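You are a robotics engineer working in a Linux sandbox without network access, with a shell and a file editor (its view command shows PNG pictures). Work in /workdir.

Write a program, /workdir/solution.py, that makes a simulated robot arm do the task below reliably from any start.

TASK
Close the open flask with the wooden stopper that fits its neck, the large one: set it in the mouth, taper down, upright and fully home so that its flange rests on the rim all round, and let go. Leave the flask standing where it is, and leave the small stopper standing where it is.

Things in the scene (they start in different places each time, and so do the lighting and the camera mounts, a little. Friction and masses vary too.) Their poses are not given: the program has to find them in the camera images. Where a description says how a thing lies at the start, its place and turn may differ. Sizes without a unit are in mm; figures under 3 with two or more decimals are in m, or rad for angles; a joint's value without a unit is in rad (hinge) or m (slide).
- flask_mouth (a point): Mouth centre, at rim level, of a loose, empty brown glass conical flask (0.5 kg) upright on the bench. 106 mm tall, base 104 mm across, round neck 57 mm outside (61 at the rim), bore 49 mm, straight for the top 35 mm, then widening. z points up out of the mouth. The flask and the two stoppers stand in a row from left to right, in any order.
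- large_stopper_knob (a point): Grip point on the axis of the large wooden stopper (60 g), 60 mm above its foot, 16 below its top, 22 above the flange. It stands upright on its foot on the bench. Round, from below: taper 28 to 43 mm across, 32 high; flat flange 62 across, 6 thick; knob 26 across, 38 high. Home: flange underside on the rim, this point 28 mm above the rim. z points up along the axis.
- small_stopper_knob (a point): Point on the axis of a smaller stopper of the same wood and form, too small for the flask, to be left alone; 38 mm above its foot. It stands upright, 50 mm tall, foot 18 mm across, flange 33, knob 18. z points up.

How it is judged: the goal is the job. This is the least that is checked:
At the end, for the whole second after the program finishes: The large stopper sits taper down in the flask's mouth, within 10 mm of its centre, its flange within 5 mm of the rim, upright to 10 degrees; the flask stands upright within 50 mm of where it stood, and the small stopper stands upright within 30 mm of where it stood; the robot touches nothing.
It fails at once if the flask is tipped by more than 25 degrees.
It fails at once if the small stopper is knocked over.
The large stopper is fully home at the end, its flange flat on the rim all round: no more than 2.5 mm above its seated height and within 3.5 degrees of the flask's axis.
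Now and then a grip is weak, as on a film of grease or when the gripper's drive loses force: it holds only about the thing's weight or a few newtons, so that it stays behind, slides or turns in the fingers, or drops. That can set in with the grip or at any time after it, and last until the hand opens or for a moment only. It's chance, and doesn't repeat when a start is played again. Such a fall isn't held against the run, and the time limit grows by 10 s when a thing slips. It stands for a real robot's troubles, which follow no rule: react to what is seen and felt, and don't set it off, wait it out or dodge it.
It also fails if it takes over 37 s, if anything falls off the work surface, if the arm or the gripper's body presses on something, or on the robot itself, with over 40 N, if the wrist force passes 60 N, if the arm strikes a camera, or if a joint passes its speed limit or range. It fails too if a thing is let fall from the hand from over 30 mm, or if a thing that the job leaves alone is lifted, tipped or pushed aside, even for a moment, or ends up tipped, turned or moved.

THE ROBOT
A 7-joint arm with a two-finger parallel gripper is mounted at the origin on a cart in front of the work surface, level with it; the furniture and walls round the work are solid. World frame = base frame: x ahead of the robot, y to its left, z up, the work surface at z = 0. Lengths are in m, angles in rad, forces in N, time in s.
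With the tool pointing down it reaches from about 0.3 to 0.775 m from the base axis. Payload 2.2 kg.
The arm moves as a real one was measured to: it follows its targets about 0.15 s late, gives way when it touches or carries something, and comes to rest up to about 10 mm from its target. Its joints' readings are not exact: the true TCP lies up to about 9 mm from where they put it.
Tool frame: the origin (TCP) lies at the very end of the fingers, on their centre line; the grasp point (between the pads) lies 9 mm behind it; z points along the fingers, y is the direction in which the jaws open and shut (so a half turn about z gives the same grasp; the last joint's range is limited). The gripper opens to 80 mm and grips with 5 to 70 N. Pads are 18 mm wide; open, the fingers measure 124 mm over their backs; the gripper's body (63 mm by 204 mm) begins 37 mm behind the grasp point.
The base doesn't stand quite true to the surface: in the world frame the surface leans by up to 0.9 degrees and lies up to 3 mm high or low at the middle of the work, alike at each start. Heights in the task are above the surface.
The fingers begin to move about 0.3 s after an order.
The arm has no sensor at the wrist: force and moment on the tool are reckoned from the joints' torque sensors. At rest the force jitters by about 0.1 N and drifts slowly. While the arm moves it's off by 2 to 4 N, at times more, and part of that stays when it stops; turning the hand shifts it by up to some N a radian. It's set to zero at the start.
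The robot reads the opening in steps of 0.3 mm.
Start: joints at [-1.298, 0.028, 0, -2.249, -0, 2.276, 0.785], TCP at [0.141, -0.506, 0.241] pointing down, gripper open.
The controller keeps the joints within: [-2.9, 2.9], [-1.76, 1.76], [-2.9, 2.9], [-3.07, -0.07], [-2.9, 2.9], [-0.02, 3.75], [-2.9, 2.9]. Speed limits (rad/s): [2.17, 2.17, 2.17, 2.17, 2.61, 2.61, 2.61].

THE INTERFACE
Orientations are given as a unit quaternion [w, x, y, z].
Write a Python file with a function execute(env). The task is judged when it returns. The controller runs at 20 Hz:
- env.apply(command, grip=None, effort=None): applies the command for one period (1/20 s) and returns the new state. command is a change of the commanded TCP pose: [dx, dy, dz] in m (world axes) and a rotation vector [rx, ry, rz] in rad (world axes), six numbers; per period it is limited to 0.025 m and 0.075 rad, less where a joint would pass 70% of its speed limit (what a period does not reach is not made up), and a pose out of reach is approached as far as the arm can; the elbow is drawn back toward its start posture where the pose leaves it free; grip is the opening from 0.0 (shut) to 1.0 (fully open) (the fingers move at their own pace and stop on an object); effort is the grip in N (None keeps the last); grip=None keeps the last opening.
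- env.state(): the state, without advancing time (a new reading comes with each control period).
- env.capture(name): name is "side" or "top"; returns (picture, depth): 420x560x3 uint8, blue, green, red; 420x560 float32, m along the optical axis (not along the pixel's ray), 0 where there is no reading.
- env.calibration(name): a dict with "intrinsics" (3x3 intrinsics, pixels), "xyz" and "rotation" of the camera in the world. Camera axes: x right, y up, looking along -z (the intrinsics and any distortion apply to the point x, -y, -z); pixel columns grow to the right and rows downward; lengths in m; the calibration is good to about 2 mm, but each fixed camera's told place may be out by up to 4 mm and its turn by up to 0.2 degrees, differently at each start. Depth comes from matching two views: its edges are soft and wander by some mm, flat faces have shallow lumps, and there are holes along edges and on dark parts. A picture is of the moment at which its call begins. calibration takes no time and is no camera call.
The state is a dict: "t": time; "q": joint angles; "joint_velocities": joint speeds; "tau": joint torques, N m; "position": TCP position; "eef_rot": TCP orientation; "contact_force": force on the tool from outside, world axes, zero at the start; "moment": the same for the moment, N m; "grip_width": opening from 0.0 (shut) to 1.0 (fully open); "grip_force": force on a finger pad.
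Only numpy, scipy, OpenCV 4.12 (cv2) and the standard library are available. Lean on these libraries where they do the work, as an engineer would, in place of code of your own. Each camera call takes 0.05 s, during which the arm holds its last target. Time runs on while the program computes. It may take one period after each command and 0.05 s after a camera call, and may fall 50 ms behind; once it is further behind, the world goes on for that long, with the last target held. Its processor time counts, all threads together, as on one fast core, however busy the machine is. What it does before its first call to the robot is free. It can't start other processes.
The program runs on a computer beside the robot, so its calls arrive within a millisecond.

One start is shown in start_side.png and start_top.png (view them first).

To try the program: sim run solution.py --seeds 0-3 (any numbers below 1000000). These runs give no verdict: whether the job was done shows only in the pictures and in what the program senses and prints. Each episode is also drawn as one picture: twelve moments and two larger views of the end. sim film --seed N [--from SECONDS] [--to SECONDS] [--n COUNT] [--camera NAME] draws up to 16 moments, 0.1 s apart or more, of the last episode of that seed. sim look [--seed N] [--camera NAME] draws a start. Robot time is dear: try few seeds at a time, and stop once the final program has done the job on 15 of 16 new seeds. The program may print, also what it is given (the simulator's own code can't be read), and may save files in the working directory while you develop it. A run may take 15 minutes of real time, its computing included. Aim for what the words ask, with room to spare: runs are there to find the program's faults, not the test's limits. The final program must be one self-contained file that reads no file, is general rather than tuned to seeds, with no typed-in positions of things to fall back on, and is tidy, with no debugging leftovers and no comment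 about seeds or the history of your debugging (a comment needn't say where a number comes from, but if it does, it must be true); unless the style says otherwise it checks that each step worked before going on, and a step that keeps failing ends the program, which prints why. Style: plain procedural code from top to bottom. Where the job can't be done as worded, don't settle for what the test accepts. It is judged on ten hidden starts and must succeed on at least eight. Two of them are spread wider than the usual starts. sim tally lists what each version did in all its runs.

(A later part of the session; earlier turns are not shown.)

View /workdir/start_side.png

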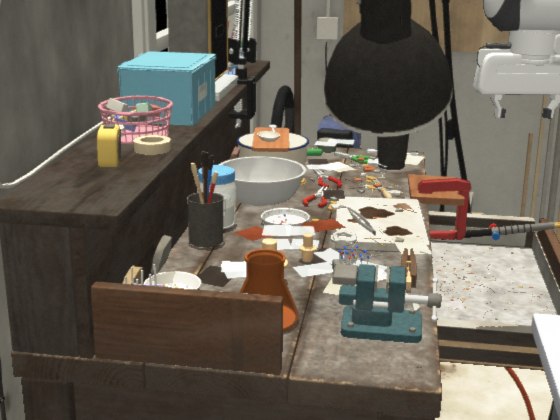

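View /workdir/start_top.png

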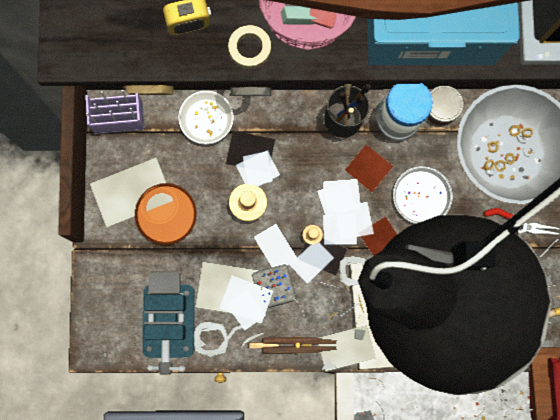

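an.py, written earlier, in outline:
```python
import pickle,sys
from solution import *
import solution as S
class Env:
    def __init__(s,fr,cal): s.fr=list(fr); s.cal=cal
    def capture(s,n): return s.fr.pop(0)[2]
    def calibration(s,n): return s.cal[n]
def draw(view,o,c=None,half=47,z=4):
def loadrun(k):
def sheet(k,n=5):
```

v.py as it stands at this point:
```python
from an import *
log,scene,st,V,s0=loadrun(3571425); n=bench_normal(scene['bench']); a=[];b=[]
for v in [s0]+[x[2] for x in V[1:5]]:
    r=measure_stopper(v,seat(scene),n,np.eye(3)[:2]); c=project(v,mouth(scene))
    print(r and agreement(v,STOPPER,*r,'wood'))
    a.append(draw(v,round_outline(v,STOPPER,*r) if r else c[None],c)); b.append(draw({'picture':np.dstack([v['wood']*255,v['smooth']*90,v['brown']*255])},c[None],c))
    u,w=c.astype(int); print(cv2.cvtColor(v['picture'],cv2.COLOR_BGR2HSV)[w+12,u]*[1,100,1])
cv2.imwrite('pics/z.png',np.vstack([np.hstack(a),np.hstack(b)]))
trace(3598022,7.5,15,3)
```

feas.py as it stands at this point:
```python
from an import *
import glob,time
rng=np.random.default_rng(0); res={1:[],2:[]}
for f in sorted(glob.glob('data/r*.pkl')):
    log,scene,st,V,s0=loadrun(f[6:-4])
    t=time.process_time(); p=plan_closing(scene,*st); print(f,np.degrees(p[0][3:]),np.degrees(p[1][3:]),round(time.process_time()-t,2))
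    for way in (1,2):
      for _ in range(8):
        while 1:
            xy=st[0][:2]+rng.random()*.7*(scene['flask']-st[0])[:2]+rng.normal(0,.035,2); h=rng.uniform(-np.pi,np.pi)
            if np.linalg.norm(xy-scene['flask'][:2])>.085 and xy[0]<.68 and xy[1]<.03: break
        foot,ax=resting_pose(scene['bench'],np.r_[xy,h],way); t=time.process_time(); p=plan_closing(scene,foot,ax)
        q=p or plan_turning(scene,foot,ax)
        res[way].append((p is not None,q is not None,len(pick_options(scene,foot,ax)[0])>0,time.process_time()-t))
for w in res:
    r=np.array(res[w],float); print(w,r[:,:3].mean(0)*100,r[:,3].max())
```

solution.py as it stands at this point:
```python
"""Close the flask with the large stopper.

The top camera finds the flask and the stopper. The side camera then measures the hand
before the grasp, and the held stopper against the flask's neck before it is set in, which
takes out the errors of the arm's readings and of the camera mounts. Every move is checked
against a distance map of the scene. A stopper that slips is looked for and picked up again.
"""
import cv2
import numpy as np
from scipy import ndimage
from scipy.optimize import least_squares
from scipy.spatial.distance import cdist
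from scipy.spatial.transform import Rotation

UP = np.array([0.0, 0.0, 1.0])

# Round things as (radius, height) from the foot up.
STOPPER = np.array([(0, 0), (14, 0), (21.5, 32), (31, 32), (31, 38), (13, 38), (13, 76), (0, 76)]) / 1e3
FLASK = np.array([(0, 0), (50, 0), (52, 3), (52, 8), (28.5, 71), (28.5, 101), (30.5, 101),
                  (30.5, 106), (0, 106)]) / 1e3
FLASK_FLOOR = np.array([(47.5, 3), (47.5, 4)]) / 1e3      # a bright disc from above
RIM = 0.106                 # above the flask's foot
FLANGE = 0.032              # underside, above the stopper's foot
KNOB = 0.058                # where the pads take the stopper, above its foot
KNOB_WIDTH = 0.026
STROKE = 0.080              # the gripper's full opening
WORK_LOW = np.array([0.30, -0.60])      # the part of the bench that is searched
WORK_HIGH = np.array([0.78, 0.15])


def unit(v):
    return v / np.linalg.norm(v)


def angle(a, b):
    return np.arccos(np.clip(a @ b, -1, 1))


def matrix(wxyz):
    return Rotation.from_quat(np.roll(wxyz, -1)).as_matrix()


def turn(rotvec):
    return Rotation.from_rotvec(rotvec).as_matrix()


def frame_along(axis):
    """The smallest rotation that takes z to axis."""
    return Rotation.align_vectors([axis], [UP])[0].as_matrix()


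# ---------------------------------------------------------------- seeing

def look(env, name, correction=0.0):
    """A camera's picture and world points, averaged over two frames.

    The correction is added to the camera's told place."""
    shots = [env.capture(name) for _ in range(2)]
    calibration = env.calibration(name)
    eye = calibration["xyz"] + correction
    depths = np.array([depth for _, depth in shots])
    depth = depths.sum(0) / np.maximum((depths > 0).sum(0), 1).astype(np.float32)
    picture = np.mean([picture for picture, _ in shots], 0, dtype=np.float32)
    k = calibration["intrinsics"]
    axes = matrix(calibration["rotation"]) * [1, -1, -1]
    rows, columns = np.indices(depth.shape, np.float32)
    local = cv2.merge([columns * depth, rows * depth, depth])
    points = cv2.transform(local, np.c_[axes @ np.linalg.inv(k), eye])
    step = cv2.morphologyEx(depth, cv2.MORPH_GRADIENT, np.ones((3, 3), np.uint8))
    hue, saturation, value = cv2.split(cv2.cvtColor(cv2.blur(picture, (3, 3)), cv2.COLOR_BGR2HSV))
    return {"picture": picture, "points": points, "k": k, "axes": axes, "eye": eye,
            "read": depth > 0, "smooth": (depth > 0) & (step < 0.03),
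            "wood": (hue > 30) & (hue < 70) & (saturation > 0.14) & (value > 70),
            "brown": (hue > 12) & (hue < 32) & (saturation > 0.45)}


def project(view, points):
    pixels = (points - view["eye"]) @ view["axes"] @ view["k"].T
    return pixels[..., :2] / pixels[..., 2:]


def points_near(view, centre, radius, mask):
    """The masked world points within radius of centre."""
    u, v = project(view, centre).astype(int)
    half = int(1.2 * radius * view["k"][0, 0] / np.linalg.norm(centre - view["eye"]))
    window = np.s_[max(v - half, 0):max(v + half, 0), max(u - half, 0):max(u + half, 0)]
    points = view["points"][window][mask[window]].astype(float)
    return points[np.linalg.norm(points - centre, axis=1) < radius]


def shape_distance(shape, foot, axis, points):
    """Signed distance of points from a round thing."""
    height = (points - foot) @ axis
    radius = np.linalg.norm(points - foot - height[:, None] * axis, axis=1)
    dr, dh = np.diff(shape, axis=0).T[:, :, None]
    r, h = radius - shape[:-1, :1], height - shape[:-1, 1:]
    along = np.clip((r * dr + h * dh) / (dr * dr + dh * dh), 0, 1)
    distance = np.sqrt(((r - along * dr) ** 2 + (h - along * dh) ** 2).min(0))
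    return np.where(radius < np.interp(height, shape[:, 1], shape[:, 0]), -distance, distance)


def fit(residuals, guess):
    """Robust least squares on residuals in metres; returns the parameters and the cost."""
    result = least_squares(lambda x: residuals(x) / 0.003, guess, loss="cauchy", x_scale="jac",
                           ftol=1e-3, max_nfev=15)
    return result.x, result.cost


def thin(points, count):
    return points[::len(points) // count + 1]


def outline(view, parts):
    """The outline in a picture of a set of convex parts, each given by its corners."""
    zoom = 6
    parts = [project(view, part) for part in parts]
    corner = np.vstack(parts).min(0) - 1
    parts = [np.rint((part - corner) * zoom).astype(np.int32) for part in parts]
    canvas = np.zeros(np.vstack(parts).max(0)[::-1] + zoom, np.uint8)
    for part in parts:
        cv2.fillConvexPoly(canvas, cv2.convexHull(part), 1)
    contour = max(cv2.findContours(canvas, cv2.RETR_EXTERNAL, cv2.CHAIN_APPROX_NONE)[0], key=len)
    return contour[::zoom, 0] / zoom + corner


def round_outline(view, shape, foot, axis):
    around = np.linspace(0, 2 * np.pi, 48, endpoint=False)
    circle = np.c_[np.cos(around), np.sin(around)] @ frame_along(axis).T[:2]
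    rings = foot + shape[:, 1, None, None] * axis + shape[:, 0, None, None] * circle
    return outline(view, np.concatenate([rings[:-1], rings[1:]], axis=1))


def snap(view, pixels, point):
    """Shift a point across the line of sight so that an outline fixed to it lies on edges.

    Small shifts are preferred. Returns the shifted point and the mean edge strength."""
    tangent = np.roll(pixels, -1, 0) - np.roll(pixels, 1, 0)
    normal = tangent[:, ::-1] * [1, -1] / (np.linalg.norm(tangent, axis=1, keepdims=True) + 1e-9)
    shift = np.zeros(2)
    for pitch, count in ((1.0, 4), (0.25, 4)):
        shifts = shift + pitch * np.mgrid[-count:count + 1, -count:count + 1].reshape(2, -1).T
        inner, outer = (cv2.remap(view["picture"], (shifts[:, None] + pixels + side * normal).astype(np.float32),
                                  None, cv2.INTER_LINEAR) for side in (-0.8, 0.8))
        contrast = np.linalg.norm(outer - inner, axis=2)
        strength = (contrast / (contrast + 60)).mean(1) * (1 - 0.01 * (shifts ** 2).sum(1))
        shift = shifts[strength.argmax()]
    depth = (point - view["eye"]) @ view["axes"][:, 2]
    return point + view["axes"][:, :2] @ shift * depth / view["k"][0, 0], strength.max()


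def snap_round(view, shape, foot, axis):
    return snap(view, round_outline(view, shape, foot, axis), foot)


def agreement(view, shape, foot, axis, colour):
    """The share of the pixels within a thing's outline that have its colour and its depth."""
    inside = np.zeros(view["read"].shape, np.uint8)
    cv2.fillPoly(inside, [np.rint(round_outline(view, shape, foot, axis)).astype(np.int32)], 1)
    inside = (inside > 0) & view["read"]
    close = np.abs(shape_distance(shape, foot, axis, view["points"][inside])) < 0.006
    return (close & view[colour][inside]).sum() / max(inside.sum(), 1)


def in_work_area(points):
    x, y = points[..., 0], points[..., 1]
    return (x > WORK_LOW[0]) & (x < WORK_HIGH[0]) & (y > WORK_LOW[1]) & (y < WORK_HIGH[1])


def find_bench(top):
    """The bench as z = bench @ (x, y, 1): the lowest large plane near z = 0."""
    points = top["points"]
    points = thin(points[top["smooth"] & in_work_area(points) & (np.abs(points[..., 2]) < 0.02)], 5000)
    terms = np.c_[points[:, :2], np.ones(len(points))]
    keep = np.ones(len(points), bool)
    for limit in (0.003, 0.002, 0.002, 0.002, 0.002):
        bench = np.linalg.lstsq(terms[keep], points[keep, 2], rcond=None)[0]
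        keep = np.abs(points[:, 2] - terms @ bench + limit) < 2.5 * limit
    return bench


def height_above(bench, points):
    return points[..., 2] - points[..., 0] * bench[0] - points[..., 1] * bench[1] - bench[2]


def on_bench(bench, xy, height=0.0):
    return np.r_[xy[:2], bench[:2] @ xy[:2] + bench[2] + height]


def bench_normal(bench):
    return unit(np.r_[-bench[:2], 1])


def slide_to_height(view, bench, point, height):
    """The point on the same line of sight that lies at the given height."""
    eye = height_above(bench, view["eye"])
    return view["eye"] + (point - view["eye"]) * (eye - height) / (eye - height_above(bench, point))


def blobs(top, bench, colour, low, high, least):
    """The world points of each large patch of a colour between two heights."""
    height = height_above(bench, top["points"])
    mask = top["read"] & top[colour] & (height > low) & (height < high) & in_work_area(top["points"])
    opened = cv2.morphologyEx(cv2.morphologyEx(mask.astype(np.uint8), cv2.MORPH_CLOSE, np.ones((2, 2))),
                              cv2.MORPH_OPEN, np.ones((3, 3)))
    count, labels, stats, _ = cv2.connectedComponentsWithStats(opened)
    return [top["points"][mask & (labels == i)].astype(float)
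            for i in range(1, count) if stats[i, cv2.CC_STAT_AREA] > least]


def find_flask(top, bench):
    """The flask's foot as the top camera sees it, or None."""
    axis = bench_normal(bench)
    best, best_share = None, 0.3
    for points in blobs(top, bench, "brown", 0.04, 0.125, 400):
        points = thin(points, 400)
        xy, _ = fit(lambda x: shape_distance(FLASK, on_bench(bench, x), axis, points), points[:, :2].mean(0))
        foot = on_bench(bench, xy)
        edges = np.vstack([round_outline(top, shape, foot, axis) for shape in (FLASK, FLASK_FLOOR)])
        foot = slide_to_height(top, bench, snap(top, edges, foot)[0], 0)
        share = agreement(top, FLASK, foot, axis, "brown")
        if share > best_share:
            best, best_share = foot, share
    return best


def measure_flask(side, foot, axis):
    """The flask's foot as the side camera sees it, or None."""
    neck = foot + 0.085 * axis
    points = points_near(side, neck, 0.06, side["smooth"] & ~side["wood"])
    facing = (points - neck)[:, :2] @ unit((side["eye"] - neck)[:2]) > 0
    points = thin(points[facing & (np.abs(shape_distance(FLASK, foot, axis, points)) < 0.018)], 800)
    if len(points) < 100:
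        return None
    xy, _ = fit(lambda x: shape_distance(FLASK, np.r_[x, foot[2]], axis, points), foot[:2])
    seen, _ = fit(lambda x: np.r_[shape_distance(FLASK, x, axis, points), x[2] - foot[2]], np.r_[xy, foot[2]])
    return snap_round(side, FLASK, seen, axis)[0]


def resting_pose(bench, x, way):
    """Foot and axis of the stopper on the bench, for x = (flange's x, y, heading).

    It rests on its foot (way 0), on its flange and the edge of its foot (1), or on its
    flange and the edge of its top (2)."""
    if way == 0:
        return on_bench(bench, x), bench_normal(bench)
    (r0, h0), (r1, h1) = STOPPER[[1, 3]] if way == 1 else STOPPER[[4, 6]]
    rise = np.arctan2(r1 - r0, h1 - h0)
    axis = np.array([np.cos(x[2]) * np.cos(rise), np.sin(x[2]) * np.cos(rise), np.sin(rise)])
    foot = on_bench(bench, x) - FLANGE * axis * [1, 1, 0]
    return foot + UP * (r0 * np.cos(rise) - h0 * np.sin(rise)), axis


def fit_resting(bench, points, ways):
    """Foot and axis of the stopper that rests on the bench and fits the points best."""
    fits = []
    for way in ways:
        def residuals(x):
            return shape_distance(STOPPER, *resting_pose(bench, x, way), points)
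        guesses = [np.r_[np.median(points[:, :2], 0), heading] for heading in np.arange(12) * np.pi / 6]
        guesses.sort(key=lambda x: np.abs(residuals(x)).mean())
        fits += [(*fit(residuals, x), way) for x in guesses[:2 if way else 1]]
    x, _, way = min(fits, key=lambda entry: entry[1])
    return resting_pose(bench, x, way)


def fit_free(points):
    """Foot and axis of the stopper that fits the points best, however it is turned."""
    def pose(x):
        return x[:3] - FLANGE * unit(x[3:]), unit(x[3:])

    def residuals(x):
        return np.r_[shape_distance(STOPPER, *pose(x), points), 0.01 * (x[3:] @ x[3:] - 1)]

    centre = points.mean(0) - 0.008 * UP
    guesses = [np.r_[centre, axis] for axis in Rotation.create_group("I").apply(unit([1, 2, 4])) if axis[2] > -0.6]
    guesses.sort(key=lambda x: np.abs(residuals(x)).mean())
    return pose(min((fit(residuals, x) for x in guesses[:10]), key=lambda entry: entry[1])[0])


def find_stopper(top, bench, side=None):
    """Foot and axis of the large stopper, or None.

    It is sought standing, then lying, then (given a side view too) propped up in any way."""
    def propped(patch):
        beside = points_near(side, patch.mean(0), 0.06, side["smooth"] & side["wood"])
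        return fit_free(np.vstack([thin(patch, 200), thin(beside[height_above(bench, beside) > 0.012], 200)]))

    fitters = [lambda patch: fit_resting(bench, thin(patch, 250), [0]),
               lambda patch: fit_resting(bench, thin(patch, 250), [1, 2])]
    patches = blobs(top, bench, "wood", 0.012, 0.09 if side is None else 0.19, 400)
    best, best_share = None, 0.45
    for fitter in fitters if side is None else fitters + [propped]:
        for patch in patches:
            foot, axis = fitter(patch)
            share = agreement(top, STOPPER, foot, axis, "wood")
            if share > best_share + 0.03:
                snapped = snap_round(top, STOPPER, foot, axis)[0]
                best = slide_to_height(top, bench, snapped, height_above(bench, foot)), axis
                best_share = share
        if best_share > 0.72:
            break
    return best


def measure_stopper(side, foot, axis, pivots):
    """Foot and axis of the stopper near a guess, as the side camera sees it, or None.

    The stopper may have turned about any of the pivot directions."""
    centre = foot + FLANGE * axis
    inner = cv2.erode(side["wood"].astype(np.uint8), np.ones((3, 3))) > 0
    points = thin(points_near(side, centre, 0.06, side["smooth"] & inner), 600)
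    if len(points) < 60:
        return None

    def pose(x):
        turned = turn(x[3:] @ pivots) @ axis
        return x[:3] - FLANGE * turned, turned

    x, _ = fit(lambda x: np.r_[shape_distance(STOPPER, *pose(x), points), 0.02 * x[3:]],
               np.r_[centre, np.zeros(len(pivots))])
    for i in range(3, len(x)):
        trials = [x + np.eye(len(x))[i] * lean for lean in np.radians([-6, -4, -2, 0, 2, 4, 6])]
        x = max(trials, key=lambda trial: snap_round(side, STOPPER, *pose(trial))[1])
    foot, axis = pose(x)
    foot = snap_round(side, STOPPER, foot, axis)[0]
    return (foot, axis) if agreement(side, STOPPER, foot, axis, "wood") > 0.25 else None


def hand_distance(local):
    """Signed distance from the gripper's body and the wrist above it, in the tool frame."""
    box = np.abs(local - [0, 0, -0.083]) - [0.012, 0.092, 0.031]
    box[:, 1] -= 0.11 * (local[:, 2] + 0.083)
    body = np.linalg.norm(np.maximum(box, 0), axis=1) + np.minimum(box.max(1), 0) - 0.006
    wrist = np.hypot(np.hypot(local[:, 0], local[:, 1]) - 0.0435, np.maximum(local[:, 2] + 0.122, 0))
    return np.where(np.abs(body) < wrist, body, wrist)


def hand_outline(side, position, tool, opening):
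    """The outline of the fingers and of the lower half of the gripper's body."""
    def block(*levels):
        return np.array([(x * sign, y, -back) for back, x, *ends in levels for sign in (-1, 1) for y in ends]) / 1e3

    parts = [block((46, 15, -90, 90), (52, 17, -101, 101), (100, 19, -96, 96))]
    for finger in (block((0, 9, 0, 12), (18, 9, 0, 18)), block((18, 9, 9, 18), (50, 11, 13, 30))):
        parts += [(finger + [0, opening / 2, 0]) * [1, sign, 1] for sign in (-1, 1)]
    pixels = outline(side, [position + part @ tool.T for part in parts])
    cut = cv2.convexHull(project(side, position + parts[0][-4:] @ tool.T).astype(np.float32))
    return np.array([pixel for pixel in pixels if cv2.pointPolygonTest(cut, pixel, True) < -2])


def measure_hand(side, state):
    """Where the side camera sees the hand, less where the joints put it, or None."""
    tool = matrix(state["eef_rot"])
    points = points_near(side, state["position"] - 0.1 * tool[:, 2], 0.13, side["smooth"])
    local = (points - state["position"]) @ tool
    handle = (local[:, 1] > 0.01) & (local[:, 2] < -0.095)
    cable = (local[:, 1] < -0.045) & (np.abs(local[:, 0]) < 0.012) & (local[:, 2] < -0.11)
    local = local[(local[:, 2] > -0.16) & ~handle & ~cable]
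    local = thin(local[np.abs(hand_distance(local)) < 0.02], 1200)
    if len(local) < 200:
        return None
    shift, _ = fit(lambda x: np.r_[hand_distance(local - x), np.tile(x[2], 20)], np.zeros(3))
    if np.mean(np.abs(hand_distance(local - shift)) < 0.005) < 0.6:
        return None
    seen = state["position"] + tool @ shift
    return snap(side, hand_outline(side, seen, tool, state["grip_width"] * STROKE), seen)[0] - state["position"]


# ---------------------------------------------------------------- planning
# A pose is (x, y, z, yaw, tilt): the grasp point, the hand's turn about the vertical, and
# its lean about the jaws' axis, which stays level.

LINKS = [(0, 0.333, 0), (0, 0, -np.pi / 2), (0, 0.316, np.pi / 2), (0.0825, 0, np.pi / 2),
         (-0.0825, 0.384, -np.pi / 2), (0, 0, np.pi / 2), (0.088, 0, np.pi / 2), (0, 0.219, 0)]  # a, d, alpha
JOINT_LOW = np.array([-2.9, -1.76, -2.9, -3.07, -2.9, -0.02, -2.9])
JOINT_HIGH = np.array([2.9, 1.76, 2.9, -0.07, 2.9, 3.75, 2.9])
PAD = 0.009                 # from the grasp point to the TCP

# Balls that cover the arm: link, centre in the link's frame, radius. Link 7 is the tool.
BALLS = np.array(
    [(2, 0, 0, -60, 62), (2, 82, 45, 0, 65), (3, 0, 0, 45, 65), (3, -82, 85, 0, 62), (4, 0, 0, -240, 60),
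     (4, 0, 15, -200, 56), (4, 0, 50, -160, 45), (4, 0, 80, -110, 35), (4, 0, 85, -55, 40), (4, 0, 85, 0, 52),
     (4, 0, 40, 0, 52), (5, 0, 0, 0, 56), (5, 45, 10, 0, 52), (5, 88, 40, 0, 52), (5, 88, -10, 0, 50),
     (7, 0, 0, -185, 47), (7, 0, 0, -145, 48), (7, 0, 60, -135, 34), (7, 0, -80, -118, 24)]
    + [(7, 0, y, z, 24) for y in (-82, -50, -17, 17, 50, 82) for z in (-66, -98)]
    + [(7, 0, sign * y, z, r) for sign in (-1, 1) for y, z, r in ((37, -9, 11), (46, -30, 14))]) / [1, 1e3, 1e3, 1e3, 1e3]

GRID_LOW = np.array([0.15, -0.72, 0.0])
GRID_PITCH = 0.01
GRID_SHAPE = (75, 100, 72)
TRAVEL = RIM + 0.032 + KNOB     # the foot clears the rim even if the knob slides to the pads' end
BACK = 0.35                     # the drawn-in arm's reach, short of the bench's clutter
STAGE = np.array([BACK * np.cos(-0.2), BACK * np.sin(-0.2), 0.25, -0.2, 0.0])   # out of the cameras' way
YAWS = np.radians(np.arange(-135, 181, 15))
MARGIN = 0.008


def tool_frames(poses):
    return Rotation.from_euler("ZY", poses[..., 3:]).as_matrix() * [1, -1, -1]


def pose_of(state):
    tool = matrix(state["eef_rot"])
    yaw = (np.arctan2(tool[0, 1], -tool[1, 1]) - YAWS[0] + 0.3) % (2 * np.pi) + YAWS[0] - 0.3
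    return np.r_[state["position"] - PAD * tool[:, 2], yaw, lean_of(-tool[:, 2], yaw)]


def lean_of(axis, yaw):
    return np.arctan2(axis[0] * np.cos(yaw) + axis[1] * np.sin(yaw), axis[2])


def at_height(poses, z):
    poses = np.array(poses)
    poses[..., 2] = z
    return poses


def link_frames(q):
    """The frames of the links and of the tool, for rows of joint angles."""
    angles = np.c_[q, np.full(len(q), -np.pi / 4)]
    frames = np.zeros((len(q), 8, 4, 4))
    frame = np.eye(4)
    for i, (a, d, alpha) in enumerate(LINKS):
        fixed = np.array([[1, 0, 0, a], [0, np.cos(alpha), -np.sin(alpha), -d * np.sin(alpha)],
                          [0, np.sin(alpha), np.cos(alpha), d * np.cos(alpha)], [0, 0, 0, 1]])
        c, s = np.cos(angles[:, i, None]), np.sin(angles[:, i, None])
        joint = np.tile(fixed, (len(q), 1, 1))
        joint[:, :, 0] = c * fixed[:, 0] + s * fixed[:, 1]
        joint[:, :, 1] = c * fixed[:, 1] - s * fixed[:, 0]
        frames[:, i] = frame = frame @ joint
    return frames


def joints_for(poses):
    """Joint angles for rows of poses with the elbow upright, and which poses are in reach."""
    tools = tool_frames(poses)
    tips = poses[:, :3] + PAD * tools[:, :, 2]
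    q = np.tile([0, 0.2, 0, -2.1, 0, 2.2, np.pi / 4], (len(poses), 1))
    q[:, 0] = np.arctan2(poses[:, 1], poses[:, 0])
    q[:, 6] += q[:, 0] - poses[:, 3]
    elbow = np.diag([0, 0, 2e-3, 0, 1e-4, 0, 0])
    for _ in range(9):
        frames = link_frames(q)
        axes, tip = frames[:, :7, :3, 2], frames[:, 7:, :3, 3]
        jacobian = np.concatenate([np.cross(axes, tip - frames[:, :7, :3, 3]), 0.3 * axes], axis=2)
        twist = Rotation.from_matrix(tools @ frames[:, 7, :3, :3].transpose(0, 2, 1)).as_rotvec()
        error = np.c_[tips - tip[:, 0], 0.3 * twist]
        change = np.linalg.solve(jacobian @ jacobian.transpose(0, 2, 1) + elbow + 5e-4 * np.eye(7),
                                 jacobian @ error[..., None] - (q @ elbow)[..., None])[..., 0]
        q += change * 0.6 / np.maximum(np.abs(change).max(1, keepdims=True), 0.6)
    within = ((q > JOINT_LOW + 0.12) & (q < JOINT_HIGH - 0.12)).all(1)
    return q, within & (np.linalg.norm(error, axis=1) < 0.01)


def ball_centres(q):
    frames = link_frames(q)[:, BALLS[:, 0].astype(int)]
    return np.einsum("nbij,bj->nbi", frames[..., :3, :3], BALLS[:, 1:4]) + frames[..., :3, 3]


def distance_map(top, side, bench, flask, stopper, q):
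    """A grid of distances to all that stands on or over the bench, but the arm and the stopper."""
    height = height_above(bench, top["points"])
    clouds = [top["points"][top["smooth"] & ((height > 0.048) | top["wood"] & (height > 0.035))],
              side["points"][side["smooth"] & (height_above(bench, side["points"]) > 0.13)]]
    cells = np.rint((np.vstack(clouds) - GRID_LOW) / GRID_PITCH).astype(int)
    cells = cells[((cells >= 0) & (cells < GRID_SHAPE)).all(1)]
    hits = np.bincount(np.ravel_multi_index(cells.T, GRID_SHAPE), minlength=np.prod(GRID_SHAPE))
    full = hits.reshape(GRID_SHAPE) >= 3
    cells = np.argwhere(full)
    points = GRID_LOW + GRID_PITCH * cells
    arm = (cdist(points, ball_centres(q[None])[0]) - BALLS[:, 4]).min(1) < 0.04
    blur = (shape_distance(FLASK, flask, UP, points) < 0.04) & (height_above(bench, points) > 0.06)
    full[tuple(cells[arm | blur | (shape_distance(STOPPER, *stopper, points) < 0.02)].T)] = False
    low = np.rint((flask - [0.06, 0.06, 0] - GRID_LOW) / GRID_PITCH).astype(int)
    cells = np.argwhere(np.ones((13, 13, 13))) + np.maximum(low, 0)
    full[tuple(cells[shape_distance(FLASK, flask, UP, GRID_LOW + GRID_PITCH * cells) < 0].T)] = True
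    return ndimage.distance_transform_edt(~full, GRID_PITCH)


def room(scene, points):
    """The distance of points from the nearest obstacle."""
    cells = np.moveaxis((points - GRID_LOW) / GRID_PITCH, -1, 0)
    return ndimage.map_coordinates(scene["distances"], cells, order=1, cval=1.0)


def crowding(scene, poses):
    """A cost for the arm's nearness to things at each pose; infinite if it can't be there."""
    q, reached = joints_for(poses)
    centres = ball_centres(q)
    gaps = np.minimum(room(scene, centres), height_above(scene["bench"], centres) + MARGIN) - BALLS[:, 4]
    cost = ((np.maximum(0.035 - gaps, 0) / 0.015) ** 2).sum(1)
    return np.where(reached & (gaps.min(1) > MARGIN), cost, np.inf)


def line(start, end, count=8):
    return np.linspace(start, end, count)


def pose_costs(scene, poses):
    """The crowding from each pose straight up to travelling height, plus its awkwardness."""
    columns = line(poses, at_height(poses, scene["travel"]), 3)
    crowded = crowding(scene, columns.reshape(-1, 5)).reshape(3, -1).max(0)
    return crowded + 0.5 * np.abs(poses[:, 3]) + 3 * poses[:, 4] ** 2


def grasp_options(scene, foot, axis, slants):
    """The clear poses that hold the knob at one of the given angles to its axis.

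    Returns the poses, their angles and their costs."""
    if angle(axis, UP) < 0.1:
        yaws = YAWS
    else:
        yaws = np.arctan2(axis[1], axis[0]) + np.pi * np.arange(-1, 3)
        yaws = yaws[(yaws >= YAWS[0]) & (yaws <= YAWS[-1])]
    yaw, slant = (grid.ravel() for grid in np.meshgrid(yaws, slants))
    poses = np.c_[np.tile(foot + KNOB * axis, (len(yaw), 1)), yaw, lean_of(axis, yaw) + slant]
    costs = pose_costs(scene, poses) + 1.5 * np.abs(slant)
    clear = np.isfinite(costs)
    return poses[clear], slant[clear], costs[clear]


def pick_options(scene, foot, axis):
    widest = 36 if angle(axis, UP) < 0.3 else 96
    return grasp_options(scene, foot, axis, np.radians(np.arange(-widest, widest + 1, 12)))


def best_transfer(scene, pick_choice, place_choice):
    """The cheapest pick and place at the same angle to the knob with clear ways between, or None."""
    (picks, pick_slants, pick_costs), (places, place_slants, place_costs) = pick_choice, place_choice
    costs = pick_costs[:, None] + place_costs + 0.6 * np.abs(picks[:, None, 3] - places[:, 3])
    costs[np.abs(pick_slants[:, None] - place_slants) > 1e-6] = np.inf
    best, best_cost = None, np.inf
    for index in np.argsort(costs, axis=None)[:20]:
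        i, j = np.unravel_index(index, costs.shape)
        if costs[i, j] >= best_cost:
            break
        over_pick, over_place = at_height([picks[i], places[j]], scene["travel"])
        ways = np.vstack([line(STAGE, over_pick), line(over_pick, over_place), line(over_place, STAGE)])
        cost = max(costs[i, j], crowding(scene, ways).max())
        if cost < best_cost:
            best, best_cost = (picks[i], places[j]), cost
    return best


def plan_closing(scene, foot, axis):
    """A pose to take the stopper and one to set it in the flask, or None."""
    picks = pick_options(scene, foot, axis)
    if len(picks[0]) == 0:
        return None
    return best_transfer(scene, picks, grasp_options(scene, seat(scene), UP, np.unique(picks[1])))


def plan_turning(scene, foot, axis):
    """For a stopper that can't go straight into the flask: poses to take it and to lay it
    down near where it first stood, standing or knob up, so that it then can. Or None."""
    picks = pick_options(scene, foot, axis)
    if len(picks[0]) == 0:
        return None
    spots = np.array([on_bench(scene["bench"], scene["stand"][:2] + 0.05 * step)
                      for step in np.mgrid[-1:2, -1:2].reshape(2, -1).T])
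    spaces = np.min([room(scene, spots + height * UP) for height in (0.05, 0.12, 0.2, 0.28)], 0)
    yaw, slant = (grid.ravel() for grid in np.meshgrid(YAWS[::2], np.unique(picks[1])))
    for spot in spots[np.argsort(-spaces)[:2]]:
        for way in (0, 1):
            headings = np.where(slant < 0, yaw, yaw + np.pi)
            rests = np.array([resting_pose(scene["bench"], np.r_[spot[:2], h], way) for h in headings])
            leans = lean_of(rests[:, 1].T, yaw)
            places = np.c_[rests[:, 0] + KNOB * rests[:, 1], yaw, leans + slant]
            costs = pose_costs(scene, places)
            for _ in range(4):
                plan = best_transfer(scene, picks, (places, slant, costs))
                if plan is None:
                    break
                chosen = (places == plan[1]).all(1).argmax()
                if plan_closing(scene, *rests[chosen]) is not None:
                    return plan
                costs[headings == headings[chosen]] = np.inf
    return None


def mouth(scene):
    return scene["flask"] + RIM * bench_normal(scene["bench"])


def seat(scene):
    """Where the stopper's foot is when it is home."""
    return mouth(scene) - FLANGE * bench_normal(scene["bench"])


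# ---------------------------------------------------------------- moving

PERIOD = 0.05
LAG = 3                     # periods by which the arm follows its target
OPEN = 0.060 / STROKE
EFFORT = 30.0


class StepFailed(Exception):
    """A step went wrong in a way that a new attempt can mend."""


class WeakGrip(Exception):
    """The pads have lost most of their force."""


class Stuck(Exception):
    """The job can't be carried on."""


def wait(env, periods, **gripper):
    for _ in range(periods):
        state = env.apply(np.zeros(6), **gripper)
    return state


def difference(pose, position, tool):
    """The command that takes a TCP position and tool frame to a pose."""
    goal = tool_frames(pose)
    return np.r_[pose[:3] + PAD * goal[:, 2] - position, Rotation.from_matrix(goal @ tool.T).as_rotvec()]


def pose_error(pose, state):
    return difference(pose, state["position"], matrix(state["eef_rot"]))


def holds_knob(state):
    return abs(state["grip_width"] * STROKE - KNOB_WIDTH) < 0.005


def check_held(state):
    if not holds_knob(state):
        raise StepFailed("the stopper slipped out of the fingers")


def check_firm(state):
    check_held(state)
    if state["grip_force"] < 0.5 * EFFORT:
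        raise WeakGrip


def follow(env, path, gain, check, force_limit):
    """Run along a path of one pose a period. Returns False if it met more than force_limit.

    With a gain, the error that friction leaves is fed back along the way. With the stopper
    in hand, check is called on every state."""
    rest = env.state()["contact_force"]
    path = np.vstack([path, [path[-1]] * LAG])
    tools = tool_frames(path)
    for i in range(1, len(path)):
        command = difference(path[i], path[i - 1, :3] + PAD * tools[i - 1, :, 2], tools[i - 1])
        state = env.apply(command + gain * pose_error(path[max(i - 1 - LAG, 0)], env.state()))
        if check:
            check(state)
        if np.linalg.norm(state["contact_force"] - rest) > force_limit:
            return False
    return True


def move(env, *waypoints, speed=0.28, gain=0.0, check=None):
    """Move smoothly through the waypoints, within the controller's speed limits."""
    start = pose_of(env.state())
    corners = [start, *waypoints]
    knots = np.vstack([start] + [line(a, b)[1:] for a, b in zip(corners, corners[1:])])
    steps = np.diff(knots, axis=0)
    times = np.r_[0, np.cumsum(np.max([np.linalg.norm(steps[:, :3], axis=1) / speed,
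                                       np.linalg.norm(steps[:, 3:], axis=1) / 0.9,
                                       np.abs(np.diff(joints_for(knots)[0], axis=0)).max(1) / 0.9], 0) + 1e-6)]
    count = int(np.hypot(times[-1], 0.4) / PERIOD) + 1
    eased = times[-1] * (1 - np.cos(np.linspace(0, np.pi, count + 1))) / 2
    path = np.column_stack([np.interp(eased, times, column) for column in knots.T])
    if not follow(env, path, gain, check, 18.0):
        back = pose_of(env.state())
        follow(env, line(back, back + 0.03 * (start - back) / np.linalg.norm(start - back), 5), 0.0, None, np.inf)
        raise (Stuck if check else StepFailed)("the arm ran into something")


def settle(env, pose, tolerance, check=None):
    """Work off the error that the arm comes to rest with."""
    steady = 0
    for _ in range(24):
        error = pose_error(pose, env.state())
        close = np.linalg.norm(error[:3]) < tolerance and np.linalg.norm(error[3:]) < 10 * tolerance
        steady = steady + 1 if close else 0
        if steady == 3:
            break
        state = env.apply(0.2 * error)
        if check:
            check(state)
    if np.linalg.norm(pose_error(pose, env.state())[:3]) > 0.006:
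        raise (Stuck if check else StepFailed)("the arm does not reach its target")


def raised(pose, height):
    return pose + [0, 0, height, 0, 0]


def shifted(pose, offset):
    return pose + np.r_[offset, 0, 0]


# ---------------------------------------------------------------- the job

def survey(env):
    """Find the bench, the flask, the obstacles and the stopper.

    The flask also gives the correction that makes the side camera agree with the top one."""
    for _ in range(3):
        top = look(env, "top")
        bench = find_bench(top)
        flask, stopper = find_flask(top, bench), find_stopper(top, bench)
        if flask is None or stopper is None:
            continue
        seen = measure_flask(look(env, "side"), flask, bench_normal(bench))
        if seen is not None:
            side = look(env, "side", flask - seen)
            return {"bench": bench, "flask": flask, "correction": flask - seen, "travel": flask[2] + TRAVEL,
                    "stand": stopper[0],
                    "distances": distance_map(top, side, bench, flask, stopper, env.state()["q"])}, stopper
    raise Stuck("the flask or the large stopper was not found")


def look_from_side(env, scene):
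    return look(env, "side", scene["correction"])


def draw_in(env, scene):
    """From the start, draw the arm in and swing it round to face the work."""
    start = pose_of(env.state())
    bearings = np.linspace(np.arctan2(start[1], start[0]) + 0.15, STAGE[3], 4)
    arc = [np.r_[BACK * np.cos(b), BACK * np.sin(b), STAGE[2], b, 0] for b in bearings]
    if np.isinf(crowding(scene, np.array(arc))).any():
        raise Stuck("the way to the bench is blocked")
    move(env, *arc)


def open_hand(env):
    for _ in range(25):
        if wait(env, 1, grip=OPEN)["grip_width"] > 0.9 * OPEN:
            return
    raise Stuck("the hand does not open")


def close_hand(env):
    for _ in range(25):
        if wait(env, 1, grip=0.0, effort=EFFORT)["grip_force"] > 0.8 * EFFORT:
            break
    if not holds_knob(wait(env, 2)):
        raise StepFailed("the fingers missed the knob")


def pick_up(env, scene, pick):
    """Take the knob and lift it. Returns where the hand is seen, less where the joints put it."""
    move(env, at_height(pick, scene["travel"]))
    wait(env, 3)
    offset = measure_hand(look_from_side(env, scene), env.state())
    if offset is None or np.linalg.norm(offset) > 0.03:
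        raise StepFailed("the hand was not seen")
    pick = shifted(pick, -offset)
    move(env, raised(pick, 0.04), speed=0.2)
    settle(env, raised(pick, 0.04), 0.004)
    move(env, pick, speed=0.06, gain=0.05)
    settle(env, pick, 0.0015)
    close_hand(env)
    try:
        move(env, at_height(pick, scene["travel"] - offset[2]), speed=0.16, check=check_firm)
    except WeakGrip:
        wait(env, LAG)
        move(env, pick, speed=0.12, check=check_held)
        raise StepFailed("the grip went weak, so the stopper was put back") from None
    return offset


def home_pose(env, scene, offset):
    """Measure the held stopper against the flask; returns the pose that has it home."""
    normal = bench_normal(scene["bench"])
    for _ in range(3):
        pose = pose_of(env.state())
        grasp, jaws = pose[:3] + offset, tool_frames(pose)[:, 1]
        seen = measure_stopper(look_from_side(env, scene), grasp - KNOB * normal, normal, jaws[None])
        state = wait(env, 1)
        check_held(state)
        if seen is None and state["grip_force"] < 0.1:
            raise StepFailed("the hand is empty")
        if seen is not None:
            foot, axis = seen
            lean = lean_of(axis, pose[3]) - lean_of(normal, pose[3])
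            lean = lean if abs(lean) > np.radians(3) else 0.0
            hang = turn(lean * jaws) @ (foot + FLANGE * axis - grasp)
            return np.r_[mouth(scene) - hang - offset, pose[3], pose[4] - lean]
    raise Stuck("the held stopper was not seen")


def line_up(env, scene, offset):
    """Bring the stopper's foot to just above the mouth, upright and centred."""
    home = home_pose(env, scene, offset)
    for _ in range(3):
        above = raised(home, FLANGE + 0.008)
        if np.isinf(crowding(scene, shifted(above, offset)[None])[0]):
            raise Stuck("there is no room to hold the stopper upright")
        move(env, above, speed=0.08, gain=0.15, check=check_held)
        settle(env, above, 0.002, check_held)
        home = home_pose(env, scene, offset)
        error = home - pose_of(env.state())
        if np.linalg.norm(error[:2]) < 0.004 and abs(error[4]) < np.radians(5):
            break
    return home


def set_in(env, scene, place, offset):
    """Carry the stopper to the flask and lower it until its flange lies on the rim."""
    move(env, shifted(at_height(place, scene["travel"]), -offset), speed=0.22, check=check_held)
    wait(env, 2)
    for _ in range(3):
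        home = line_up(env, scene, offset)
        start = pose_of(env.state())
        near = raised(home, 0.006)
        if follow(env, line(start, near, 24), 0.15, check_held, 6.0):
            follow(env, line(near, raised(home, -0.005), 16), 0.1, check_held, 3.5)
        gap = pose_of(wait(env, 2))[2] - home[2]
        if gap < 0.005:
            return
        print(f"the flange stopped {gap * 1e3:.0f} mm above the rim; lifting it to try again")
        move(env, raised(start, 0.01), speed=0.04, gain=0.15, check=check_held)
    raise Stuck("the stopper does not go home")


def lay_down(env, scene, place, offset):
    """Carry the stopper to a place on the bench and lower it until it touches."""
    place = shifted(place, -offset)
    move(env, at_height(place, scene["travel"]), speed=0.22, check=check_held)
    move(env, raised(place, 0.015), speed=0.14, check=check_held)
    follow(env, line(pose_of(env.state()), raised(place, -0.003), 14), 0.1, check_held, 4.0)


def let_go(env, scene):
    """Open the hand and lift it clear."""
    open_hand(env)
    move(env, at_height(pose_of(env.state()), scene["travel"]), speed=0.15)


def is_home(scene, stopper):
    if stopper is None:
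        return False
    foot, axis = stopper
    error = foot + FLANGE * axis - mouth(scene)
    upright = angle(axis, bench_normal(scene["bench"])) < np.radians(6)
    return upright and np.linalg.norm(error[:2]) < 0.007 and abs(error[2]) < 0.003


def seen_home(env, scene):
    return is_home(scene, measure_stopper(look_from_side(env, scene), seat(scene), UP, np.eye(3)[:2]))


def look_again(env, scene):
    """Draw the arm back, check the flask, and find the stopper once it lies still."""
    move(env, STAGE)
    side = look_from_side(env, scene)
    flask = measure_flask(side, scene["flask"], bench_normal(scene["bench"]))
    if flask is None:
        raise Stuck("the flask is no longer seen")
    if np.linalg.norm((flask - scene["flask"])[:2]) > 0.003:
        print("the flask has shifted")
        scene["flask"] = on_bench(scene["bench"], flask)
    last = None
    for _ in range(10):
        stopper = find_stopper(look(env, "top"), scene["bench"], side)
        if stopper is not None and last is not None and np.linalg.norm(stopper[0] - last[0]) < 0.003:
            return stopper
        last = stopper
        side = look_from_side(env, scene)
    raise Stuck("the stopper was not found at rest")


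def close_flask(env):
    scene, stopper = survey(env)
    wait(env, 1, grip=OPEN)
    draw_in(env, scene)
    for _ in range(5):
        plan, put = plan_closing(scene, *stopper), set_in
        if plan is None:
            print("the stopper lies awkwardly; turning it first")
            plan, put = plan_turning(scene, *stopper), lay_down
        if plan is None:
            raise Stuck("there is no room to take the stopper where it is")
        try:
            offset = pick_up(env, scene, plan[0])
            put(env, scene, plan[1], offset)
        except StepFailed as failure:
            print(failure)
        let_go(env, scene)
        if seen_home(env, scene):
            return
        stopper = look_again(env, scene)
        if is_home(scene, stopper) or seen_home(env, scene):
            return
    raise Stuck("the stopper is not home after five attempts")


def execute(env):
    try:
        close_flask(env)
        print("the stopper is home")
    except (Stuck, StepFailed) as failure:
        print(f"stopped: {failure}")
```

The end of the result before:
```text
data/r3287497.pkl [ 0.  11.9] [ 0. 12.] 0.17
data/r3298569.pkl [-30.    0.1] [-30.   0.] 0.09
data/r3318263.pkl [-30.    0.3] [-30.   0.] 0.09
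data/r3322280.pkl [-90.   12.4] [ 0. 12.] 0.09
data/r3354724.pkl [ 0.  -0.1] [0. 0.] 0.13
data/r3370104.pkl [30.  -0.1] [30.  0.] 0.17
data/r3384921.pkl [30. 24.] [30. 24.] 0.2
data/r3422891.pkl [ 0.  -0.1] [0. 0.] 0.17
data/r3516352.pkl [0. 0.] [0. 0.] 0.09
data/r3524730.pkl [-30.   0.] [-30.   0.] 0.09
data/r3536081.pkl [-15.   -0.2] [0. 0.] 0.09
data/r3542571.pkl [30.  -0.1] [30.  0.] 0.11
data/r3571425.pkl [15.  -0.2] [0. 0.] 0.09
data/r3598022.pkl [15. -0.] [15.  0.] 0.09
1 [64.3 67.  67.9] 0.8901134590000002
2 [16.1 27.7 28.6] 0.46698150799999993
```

```bash
cd /workdir; cat > v.py <<'E'
from an import *
import glob,time,collections
rng=np.random.default_rng(0)
for f in sorted(glob.glob('data/r*.pkl'))[:7]:
    log,scene,st,V,s0=loadrun(f[6:-4]); occ=GRID_LOW+GRID_PITCH*np.argwhere(scene['distances']==0)
    for way in (1,2):
      for _ in range(5):
        while 1:
            xy=st[0][:2]+rng.random()*.7*(scene['flask']-st[0])[:2]+rng.normal(0,.035,2); h=rng.uniform(-np.pi,np.pi)
            if np.linalg.norm(xy-scene['flask'][:2])>.085 and xy[0]<.68 and xy[1]<.03: break
        foot,ax=resting_pose(scene['bench'],np.r_[xy,h],way)
        if len(pick_options(scene,foot,ax)[0]): continue
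        yaws=h+np.pi*np.arange(-1,3); yaws=yaws[(yaws>=YAWS[0])&(yaws<=YAWS[-1])]
        yaw,sl=(g.ravel() for g in np.meshgrid(yaws,np.radians(np.arange(-96,97,12))))
        P=np.c_[np.tile(foot+KNOB*ax,(len(yaw),1)),yaw,lean_of(ax,yaw)+sl]; C=line(P,at_height(P,scene['travel']),3).reshape(-1,5)
        q,ok=joints_for(C); c=ball_centres(q); g=np.minimum(room(scene,c),height_above(scene['bench'],c)+MARGIN)-BALLS[:,4]; g[~ok]=-1
        g=g.reshape(3,len(P),-1); c=c.reshape(3,len(P),-1,3); i=g.min((0,2)).argmax(); k,b=np.unravel_index(g[:,i].argmin(),g[:,i].shape)
        o=occ[np.linalg.norm(occ-c[k,i,b],axis=1).argmin()]
        print(way,'knob',P[i,:3]*1e3,'head',round(np.degrees(h)),'tilt',round(np.degrees(P[i,4])),'gap',round(g[k,i,b]*1e3),'lvl',k,'ball',BALLS[b,1:]*1e3,'obst',o*1e3,'FLASK' if np.linalg.norm((o-scene['flask'])[:2])<.06 else '')
E
python3 v.py
```

```text
1 knob [ 517.5 -262.1   40.3] head -174 tilt 22 gap 5 lvl 0 ball [  0. -37.  -9.  11.] obst [ 510. -210.   40.] FLASK
1 knob [ 485.5 -315.9   40.1] head -179 tilt 34 gap 4 lvl 2 ball [  0.  82. -66.  24.] obst [ 500. -410.  260.] 
1 knob [ 657.3 -362.1   40.1] head 53 tilt -2 gap -17 lvl 1 ball [  0. -82. -98.  24.] obst [ 730. -410.  210.] 
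2 knob [ 614.4 -358.3   20. ] head -68 tilt 19 gap -19 lvl 0 ball [  0. -82. -66.  24.] obst [ 700. -350.   70.] 
2 knob [ 571.3 -244.9   20.2] head 44 tilt 31 gap 6 lvl 0 ball [  0. -82. -66.  24.] obst [ 510. -180.   60.] FLASK
2 knob [ 494.8 -265.4   18.5] head -76 tilt 19 gap -14 lvl 0 ball [  0. -82. -98.  24.] obst [ 590. -270.  100.] FLASK
1 knob [ 587.4 -149.6   42.3] head -81 tilt 34 gap -6 lvl 0 ball [  0. -37.  -9.  11.] obst [ 550. -160.   40.] 
1 knob [ 567.6 -122.6   42.5] head -4 tilt -2 gap 1 lvl 0 ball [  0. -37.  -9.  11.] obst [ 560. -150.   40.] 
2 knob [ 526.  -146.8   22.5] head -38 tilt 19 gap -3 lvl 0 ball [  0.  50. -98.  24.] obst [ 530. -220.  100.] FLASK
2 knob [ 519.6 -148.6   22.2] head 172 tilt -19 gap -1 lvl 0 ball [  0.  82. -66.  24.] obst [ 500. -240.   60.] FLASK
1 knob [498.  -25.3  47.1] head 133 tilt 34 gap 1 lvl 0 ball [  0.  50. -66.  24.] obst [460. -80.  90.] 
2 knob [608.6 -24.7  27.1] head 3 tilt 19 gap -3 lvl 0 ball [  0. -82. -98.  24.] obst [630.  80. 110.] 
2 knob [ 505.1 -229.2   25.9] head -109 tilt 19 gap -1 lvl 2 ball [88. 40.  0. 52.] obst [ 440. -340.  440.] 
2 knob [ 594.3 -252.7   25.8] head -114 tilt 19 gap 4 lvl 0 ball [   0.    0. -145.   48.] obst [ 570. -320.  110.] FLASK
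2 knob [ 510.1 -113.8   26.6] head -157 tilt -79 gap -11 lvl 0 ball [   0.  -80. -118.   24.] obst [380. -80.  60.] 
1 knob [ 661.8 -304.5   42.9] head -130 tilt -26 gap -7 lvl 0 ball [  0. -82. -66.  24.] obst [ 570. -260.   90.] FLASK
1 knob [ 626.8 -321.    42.7] head -136 tilt 10 gap -14 lvl 0 ball [  0. -82. -66.  24.] obst [ 570. -260.  100.] FLASK
2 knob [ 637.9 -297.8   22.5] head 25 tilt 19 gap -19 lvl 0 ball [88. 40.  0. 52.] obst [ 730. -260.  230.] 
2 knob [ 638.9 -231.7   22.9] head 91 tilt 31 gap -4 lvl 2 ball [  0.  82. -66.  24.] obst [ 730. -200.  230.] 
2 knob [ 664.1 -270.1   22.9] head -49 tilt 19 gap -27 lvl 0 ball [ 88. -10.   0.  50.] obst [ 730. -320.  210.] 
2 knob [ 659.  -229.1   23. ] head 4 tilt 19 gap -45 lvl 0 ball [ 88. -10.   0.  50.] obst [ 730. -220.  210.] 
2 knob [ 629.  -240.3   22.8] head 104 tilt 43 gap -14 lvl 0 ball [  0. -82. -66.  24.] obst [ 540. -230.   60.] FLASK
1 knob [445.7 -71.8  41.3] head -176 tilt 34 gap -8 lvl 0 ball [  0. -17. -66.  24.] obst [460. -50.  90.] 
1 knob [441.9 -48.5  41.5] head -38 tilt 74 gap 2 lvl 0 ball [88. 40.  0. 52.] obst [ 600. -240.  100.] FLASK
2 knob [490.1 -92.3  21.1] head -174 tilt -19 gap -15 lvl 0 ball [  0. -50. -66.  24.] obst [460. -40.  80.] 
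2 knob [ 539.7 -159.9   20.9] head -141 tilt -31 gap -17 lvl 0 ball [  0.  82. -66.  24.] obst [ 570. -250.   70.] FLASK
2 knob [500.1 -77.2  21.1] head 90 tilt 43 gap -9 lvl 0 ball [  0. -82. -66.  24.] obst [430. -40.  70.] 
2 knob [496.6 -81.7  21.3] head -110 tilt 79 gap -4 lvl 2 ball [88. 40.  0. 52.] obst [ 410. -360.  240.] 
2 knob [ 657.9 -205.2   20.4] head 27 tilt 19 gap -37 lvl 0 ball [ 88. -10.   0.  50.] obst [ 730. -180.  210.] 
2 knob [ 585.4 -161.7   20.4] head 140 tilt -19 gap 0 lvl 0 ball [  0. -50. -98.  24.] obst [580. -90. 100.] FLASK
2 knob [ 589.6 -218.5   20.4] head 13 tilt 19 gap 0 lvl 0 ball [  0. -46. -30.  14.] obst [ 600. -170.   40.]
```

```bash
cd /workdir; python3 - <<'E'
s=open('solution.py').read()
def rep(a,b):
    global s
    assert s.count(a)==1,a
    s=s.replace(a,b)
rep("MARGIN = 0.008","MARGIN = 0.005")
rep('''    if angle(axis, UP) < 0.1:
        yaws = YAWS
    else:
        yaws = np.arctan2(axis[1], axis[0]) + np.pi * np.arange(-1, 3)
''','''    heading = np.arctan2(axis[1], axis[0])
    if angle(axis, UP) < 0.1:
        yaws = YAWS
    else:   # the closing jaws turn a stopper that lies a little askew
        yaws = (heading + np.pi * np.arange(-1, 3)[:, None] + np.radians([-15, 0, 15])).ravel()
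''')
rep('''    costs = pose_costs(scene, poses) + 1.5 * np.abs(slant)
''','''    askew = np.abs(np.sin(yaw - heading)) * np.hypot(axis[0], axis[1])
    costs = pose_costs(scene, poses) + 1.5 * np.abs(slant) + 15 * askew
''')
open('solution.py','w').write(s)
E
OMP_NUM_THREADS=1 python3 feas.py | tail -2
cat > weak.py <<'E'

_apply=_Env.apply; _st={'held':0,'done':False}
def _a(s,c,grip=None,effort=None):
    r=dict(_apply(s,c,grip,effort))
    if r['grip_force']>10: _st['held']+=1
    if _st['held']>6 and grip is not None and grip>.5: _st['done']=True
    if _st['held']>6 and not _st['done']: r['grip_force']=6.0
    return r
_Env.apply=_a
E
cat solution.py harness.py drop.py > devdrop.py; cat solution.py harness.py weak.py > devweak.py; sim run devdrop.py --seeds 21,22,24,25,26; sim run devweak.py --seeds 16
```

```text
1 [82.1 86.6 86.6] 0.2548942969999999
2 [33.  45.5 46.4] 0.4023830399999997
seed 21: ran (32.04 s, 0.29 s of it while the program computed)
  peaks (forces smoothed over 0.04 s; joint_speed as a share of its limit): {'wrist_N': 15.74, 'joint_speed': 0.7}
  printed:
      0.4 survey flask [ 586.7 -132.3    7.3] stopper [ 613.  -272.7    6.5] corr [7.  5.2 8.8]
      2.5 plan_closing [ 612.8 -273.1   64.5][-30.   0.] [ 586.5 -132.7  139.3][-30.   0.][0.3 2. ]
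    forced drop at 7.5 [ 610.6 -283.6   53.3]
    the stopper slipped out of the fingers
      9.0 open_hand None
     11.9 look_again [ 643.9 -297.1   18.7] axis [ 57.2 -67.3  46.9]
     11.9 is_home err [  75.8 -185.7  -79.6] tilt 61.9
     12.0 plan_closing [ 677.1 -336.1   46. ][-34.6 -22.8] [ 586.5 -132.7  139.3][ 30. -84.][ 5.5 10.9]
     18.7 pick_up offset [3.1 6.2 1.8] w 25.8 f 28.7
     25.1 home_pose to home [ -2.2  -3.1 -59.9][-0.2 -4.5] in hand [-2.   2.1  3. ] F [1.2 0.4 0.1]
     27.0 home_pose to home [ -2.8  -2.1 -41.9][-0.1 -0. ] in hand [-1.2  3.5  5.1] F [-0.2  0.8  0.3]
     29.8 open_hand None
     30.7 is_home err [ 1.8 -4.1  0.7] tilt 0.5
    the stopper is home
    key 3524730
seed 22: ran (36.0 s, 0.25 s of it while the program computed)
  peaks (forces smoothed over 0.04 s; joint_speed as a share of its limit): {'wrist_N': 5.67, 'joint_speed': 0.58}
  printed:
      0.4 survey flask [ 600.3 -196.1    7.6] stopper [ 512.3 -261.2    7.1] corr [ 0.4 -3.3  5.3]
      2.5 plan_closing [ 512.2 -261.5   65.1][15.  -0.2] [ 600.1 -196.5  139.6][0. 0.][0.1 1.7]
      8.2 pick_up offset [1.1 3.6 3.1] w 25.2 f 30.0
    forced drop at 8.3 [ 517.8 -269.3  187.6]
    the stopper slipped out of the fingers
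      9.5 open_hand None
     12.1 look_again [ 326.  -161.3   19.6] axis [ 86.6 -17.3  46.9]
     12.1 is_home err [-246.3   29.8  -79. ] tilt 62.1
     12.2 plan_closing [ 376.2 -171.3   46.8][-26.3  61.2] [ 600.1 -196.5  139.6][0. 0.][12.7  1.7]
     19.3 pick_up offset [0.9 5.5 5.6] w 28.0 f 26.2
     21.1 home_pose to home [  5.8   7.6 -63.2][-0.1 -4.5] in hand [-0.7 -6.1  0.4] F [-0.1 -0.1  0.6]
     22.6 home_pose to home [ -1.6  -2.8 -39. ][-0.   0.1] in hand [-1.3 -3.9  0.3] F [-0.2 -0.6  1.3]
    the flange stopped 6 mm above the rim; lifting it to try again
     25.9 home_pose to home [  1.8  -4.6 -47.8][ 0. -0.] in hand [-2.2 -2.7 -1.2] F [ 2.   0.1 -0.5]
     27.1 home_pose to home [ -0.5   1.  -42. ][-0.  0.] in hand [-1.7 -3.8  0.7] F [-0.2 -0.6 -0.6]
    the flange stopped 5 mm above the rim; lifting it to try again
     30.4 home_pose to home [  2.    1.2 -52.3][-0. -0.] in hand [-1.7 -4.6  0.8] F [ 1.3 -0.3 -1.3]
     31.7 home_pose to home [ -0.9  -0.5 -39.9][0.  0.2] in hand [-1.5 -3.8  0.7] F [ 0.3 -0.1 -0.2]
    the flange stopped 6 mm above the rim; lifting it to try again
    stopped: the stopper does not go home
    key 3571425
seed 24: ran (26.14 s, 0.49 s of it while the program computed)
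  peaks (forces smoothed over 0.04 s; joint_speed as a share of its limit): {'wrist_N': 11.83, 'joint_speed': 0.63}
  printed:
      0.4 survey flask [ 569.4 -211.6   -0.7] stopper [608.3 -96.   -0.3] corr [-4.1  6.  -6. ]
      2.5 plan_closing [608.5 -96.3  57.7][30. -0.] [ 569.6 -211.9  131.3][30.  0.][0.3 1.5]
    forced drop at 7.4 [ 615.3 -108.7   55.5]
    the stopper slipped out of the fingers
      8.9 open_hand None
     11.7 look_again [ 629.1 -108.7   11.9] axis [88.2 -3.6 46.9]
     11.7 is_home err [ 87.7 102.2 -78.3] tilt 61.9
     11.9 plan_closing [ 680.3 -110.8   39.1][177.7  10. ] [ 569.6 -211.9  131.3][90. 72.][3.  6.5]
     20.8 pick_up offset [-4.9 12.3 -4.1] w 25.2 f 30.0
    stopped: the held stopper was not seen
    key 3528729
seed 25: ran (13.37 s, 0.38 s of it while the program computed)
  peaks (forces smoothed over 0.04 s; joint_speed as a share of its limit): {'wrist_N': 2.85, 'joint_speed': 0.56}
  printed:
      0.4 survey flask [ 590.7 -203.5   -3.8] stopper [ 539.6 -323.5   -4. ] corr [ 0.  -3.3 -6.5]
      2.5 plan_closing [ 539.7 -323.7   54. ][15.  0.] [ 590.8 -203.7  128.2][0. 0.][1. 2.]
    forced drop at 7.6 [ 547.8 -335.5   61.9]
    the stopper slipped out of the fingers
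      9.1 open_hand None
     11.9 look_again [ 591.4 -366.7   40. ] axis [ 68.7 -58.8 -42.8]
     11.9 is_home err [  22.6 -181.7  -75.9] tilt 115.2
     12.0 plan_closing None
    the stopper lies awkwardly; turning it first
     12.0 plan_turning None
    stopped: there is no room to take the stopper where it is
    key 3358337
seed 26: ran (30.5 s, 0.35 s of it while the program computed)
  peaks (forces smoothed over 0.04 s; joint_speed as a share of its limit): {'wrist_N': 2.85, 'joint_speed': 0.61}
  printed:
      0.4 survey flask [ 619.1 -261.5    1. ] stopper [ 518.4 -156.2    1.3] corr [-3.6  2.7  3.3]
      2.5 plan_closing [ 518.2 -156.5   59.3][ 0.  -0.1] [ 619.  -261.9  133. ][0. 0.][0. 1.]
    forced drop at 8.4 [ 532.7 -166.5  186.4]
      8.4 pick_up offset [-7.   6.8 -2.4] w 25.2 f 30.0
    the stopper slipped out of the fingers
      9.6 open_hand None
     12.2 look_again [ 540.3 -162.3   13.8] axis [87.8  9.7 46.9]
     12.2 is_home err [-50.5 102.8 -78.2] tilt 62.2
     12.2 plan_closing [ 591.2 -156.7   41. ][171.3  10.8] [ 619.  -261.9  133. ][120.  72.][7.  6.7]
     21.1 pick_up offset [-5.2  7.7 -2. ] w 25.2 f 30.0
    stopped: the held stopper was not seen
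    key 3341726
seed 21 drawn, picture: /workdir/pics/film_28_21.png
seed 22 drawn, picture: /workdir/pics/film_28_22.png
seed 24 drawn, picture: /workdir/pics/film_28_24.png
seed 25 drawn, picture: /workdir/pics/film_28_25.png
seed 26 drawn, picture: /workdir/pics/film_28_26.png
5 run
seed 16: ran (27.78 s, 0.23 s of it while the program computed)
  peaks (forces smoothed over 0.04 s; joint_speed as a share of its limit): {'wrist_N': 3.76, 'joint_speed': 0.65}
  printed:
      0.4 survey flask [ 479.1 -184.6    0.8] stopper [ 598.  -360.6    0.5] corr [-2.2 -0.8 -1. ]
      2.5 plan_closing [ 598.  -360.8   58.5][ 0.  11.9] [ 479.  -184.8  132.8][ 0. 12.][0.1 1.2]
    the grip went weak, so the stopper was put back
      9.2 open_hand None
     12.8 look_again [ 600.  -361.1    0.5] axis [ -0.1  -0.3 100. ]
     12.8 is_home err [ 121.  -176.3  -74.4] tilt 0.0
     12.9 plan_closing [ 599.9 -361.3   58.5][ 0.  11.9] [ 479.  -184.8  132.8][ 0. 12.][0.1 1.2]
     19.6 pick_up offset [-0.7  3.4 -1.4] w 25.2 f 29.9
     21.1 home_pose to home [  3.7  -7.9 -66.7][-0.   0.2] in hand [-2.7  4.2  3.1] F [ 1.4  1.3 -0.7]
     22.9 home_pose to home [  0.4   3.2 -39.3][ 0.  -0.2] in hand [-3.1  1.4  3. ] F [ 1.   1.2 -1.7]
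     25.5 open_hand None
     26.4 is_home err [ 0.7 -0.7  2. ] tilt 1.7
    the stopper is home
    key 3287497
seed 16 drawn, picture: /workdir/pics/film_29_16.png
1 run
```

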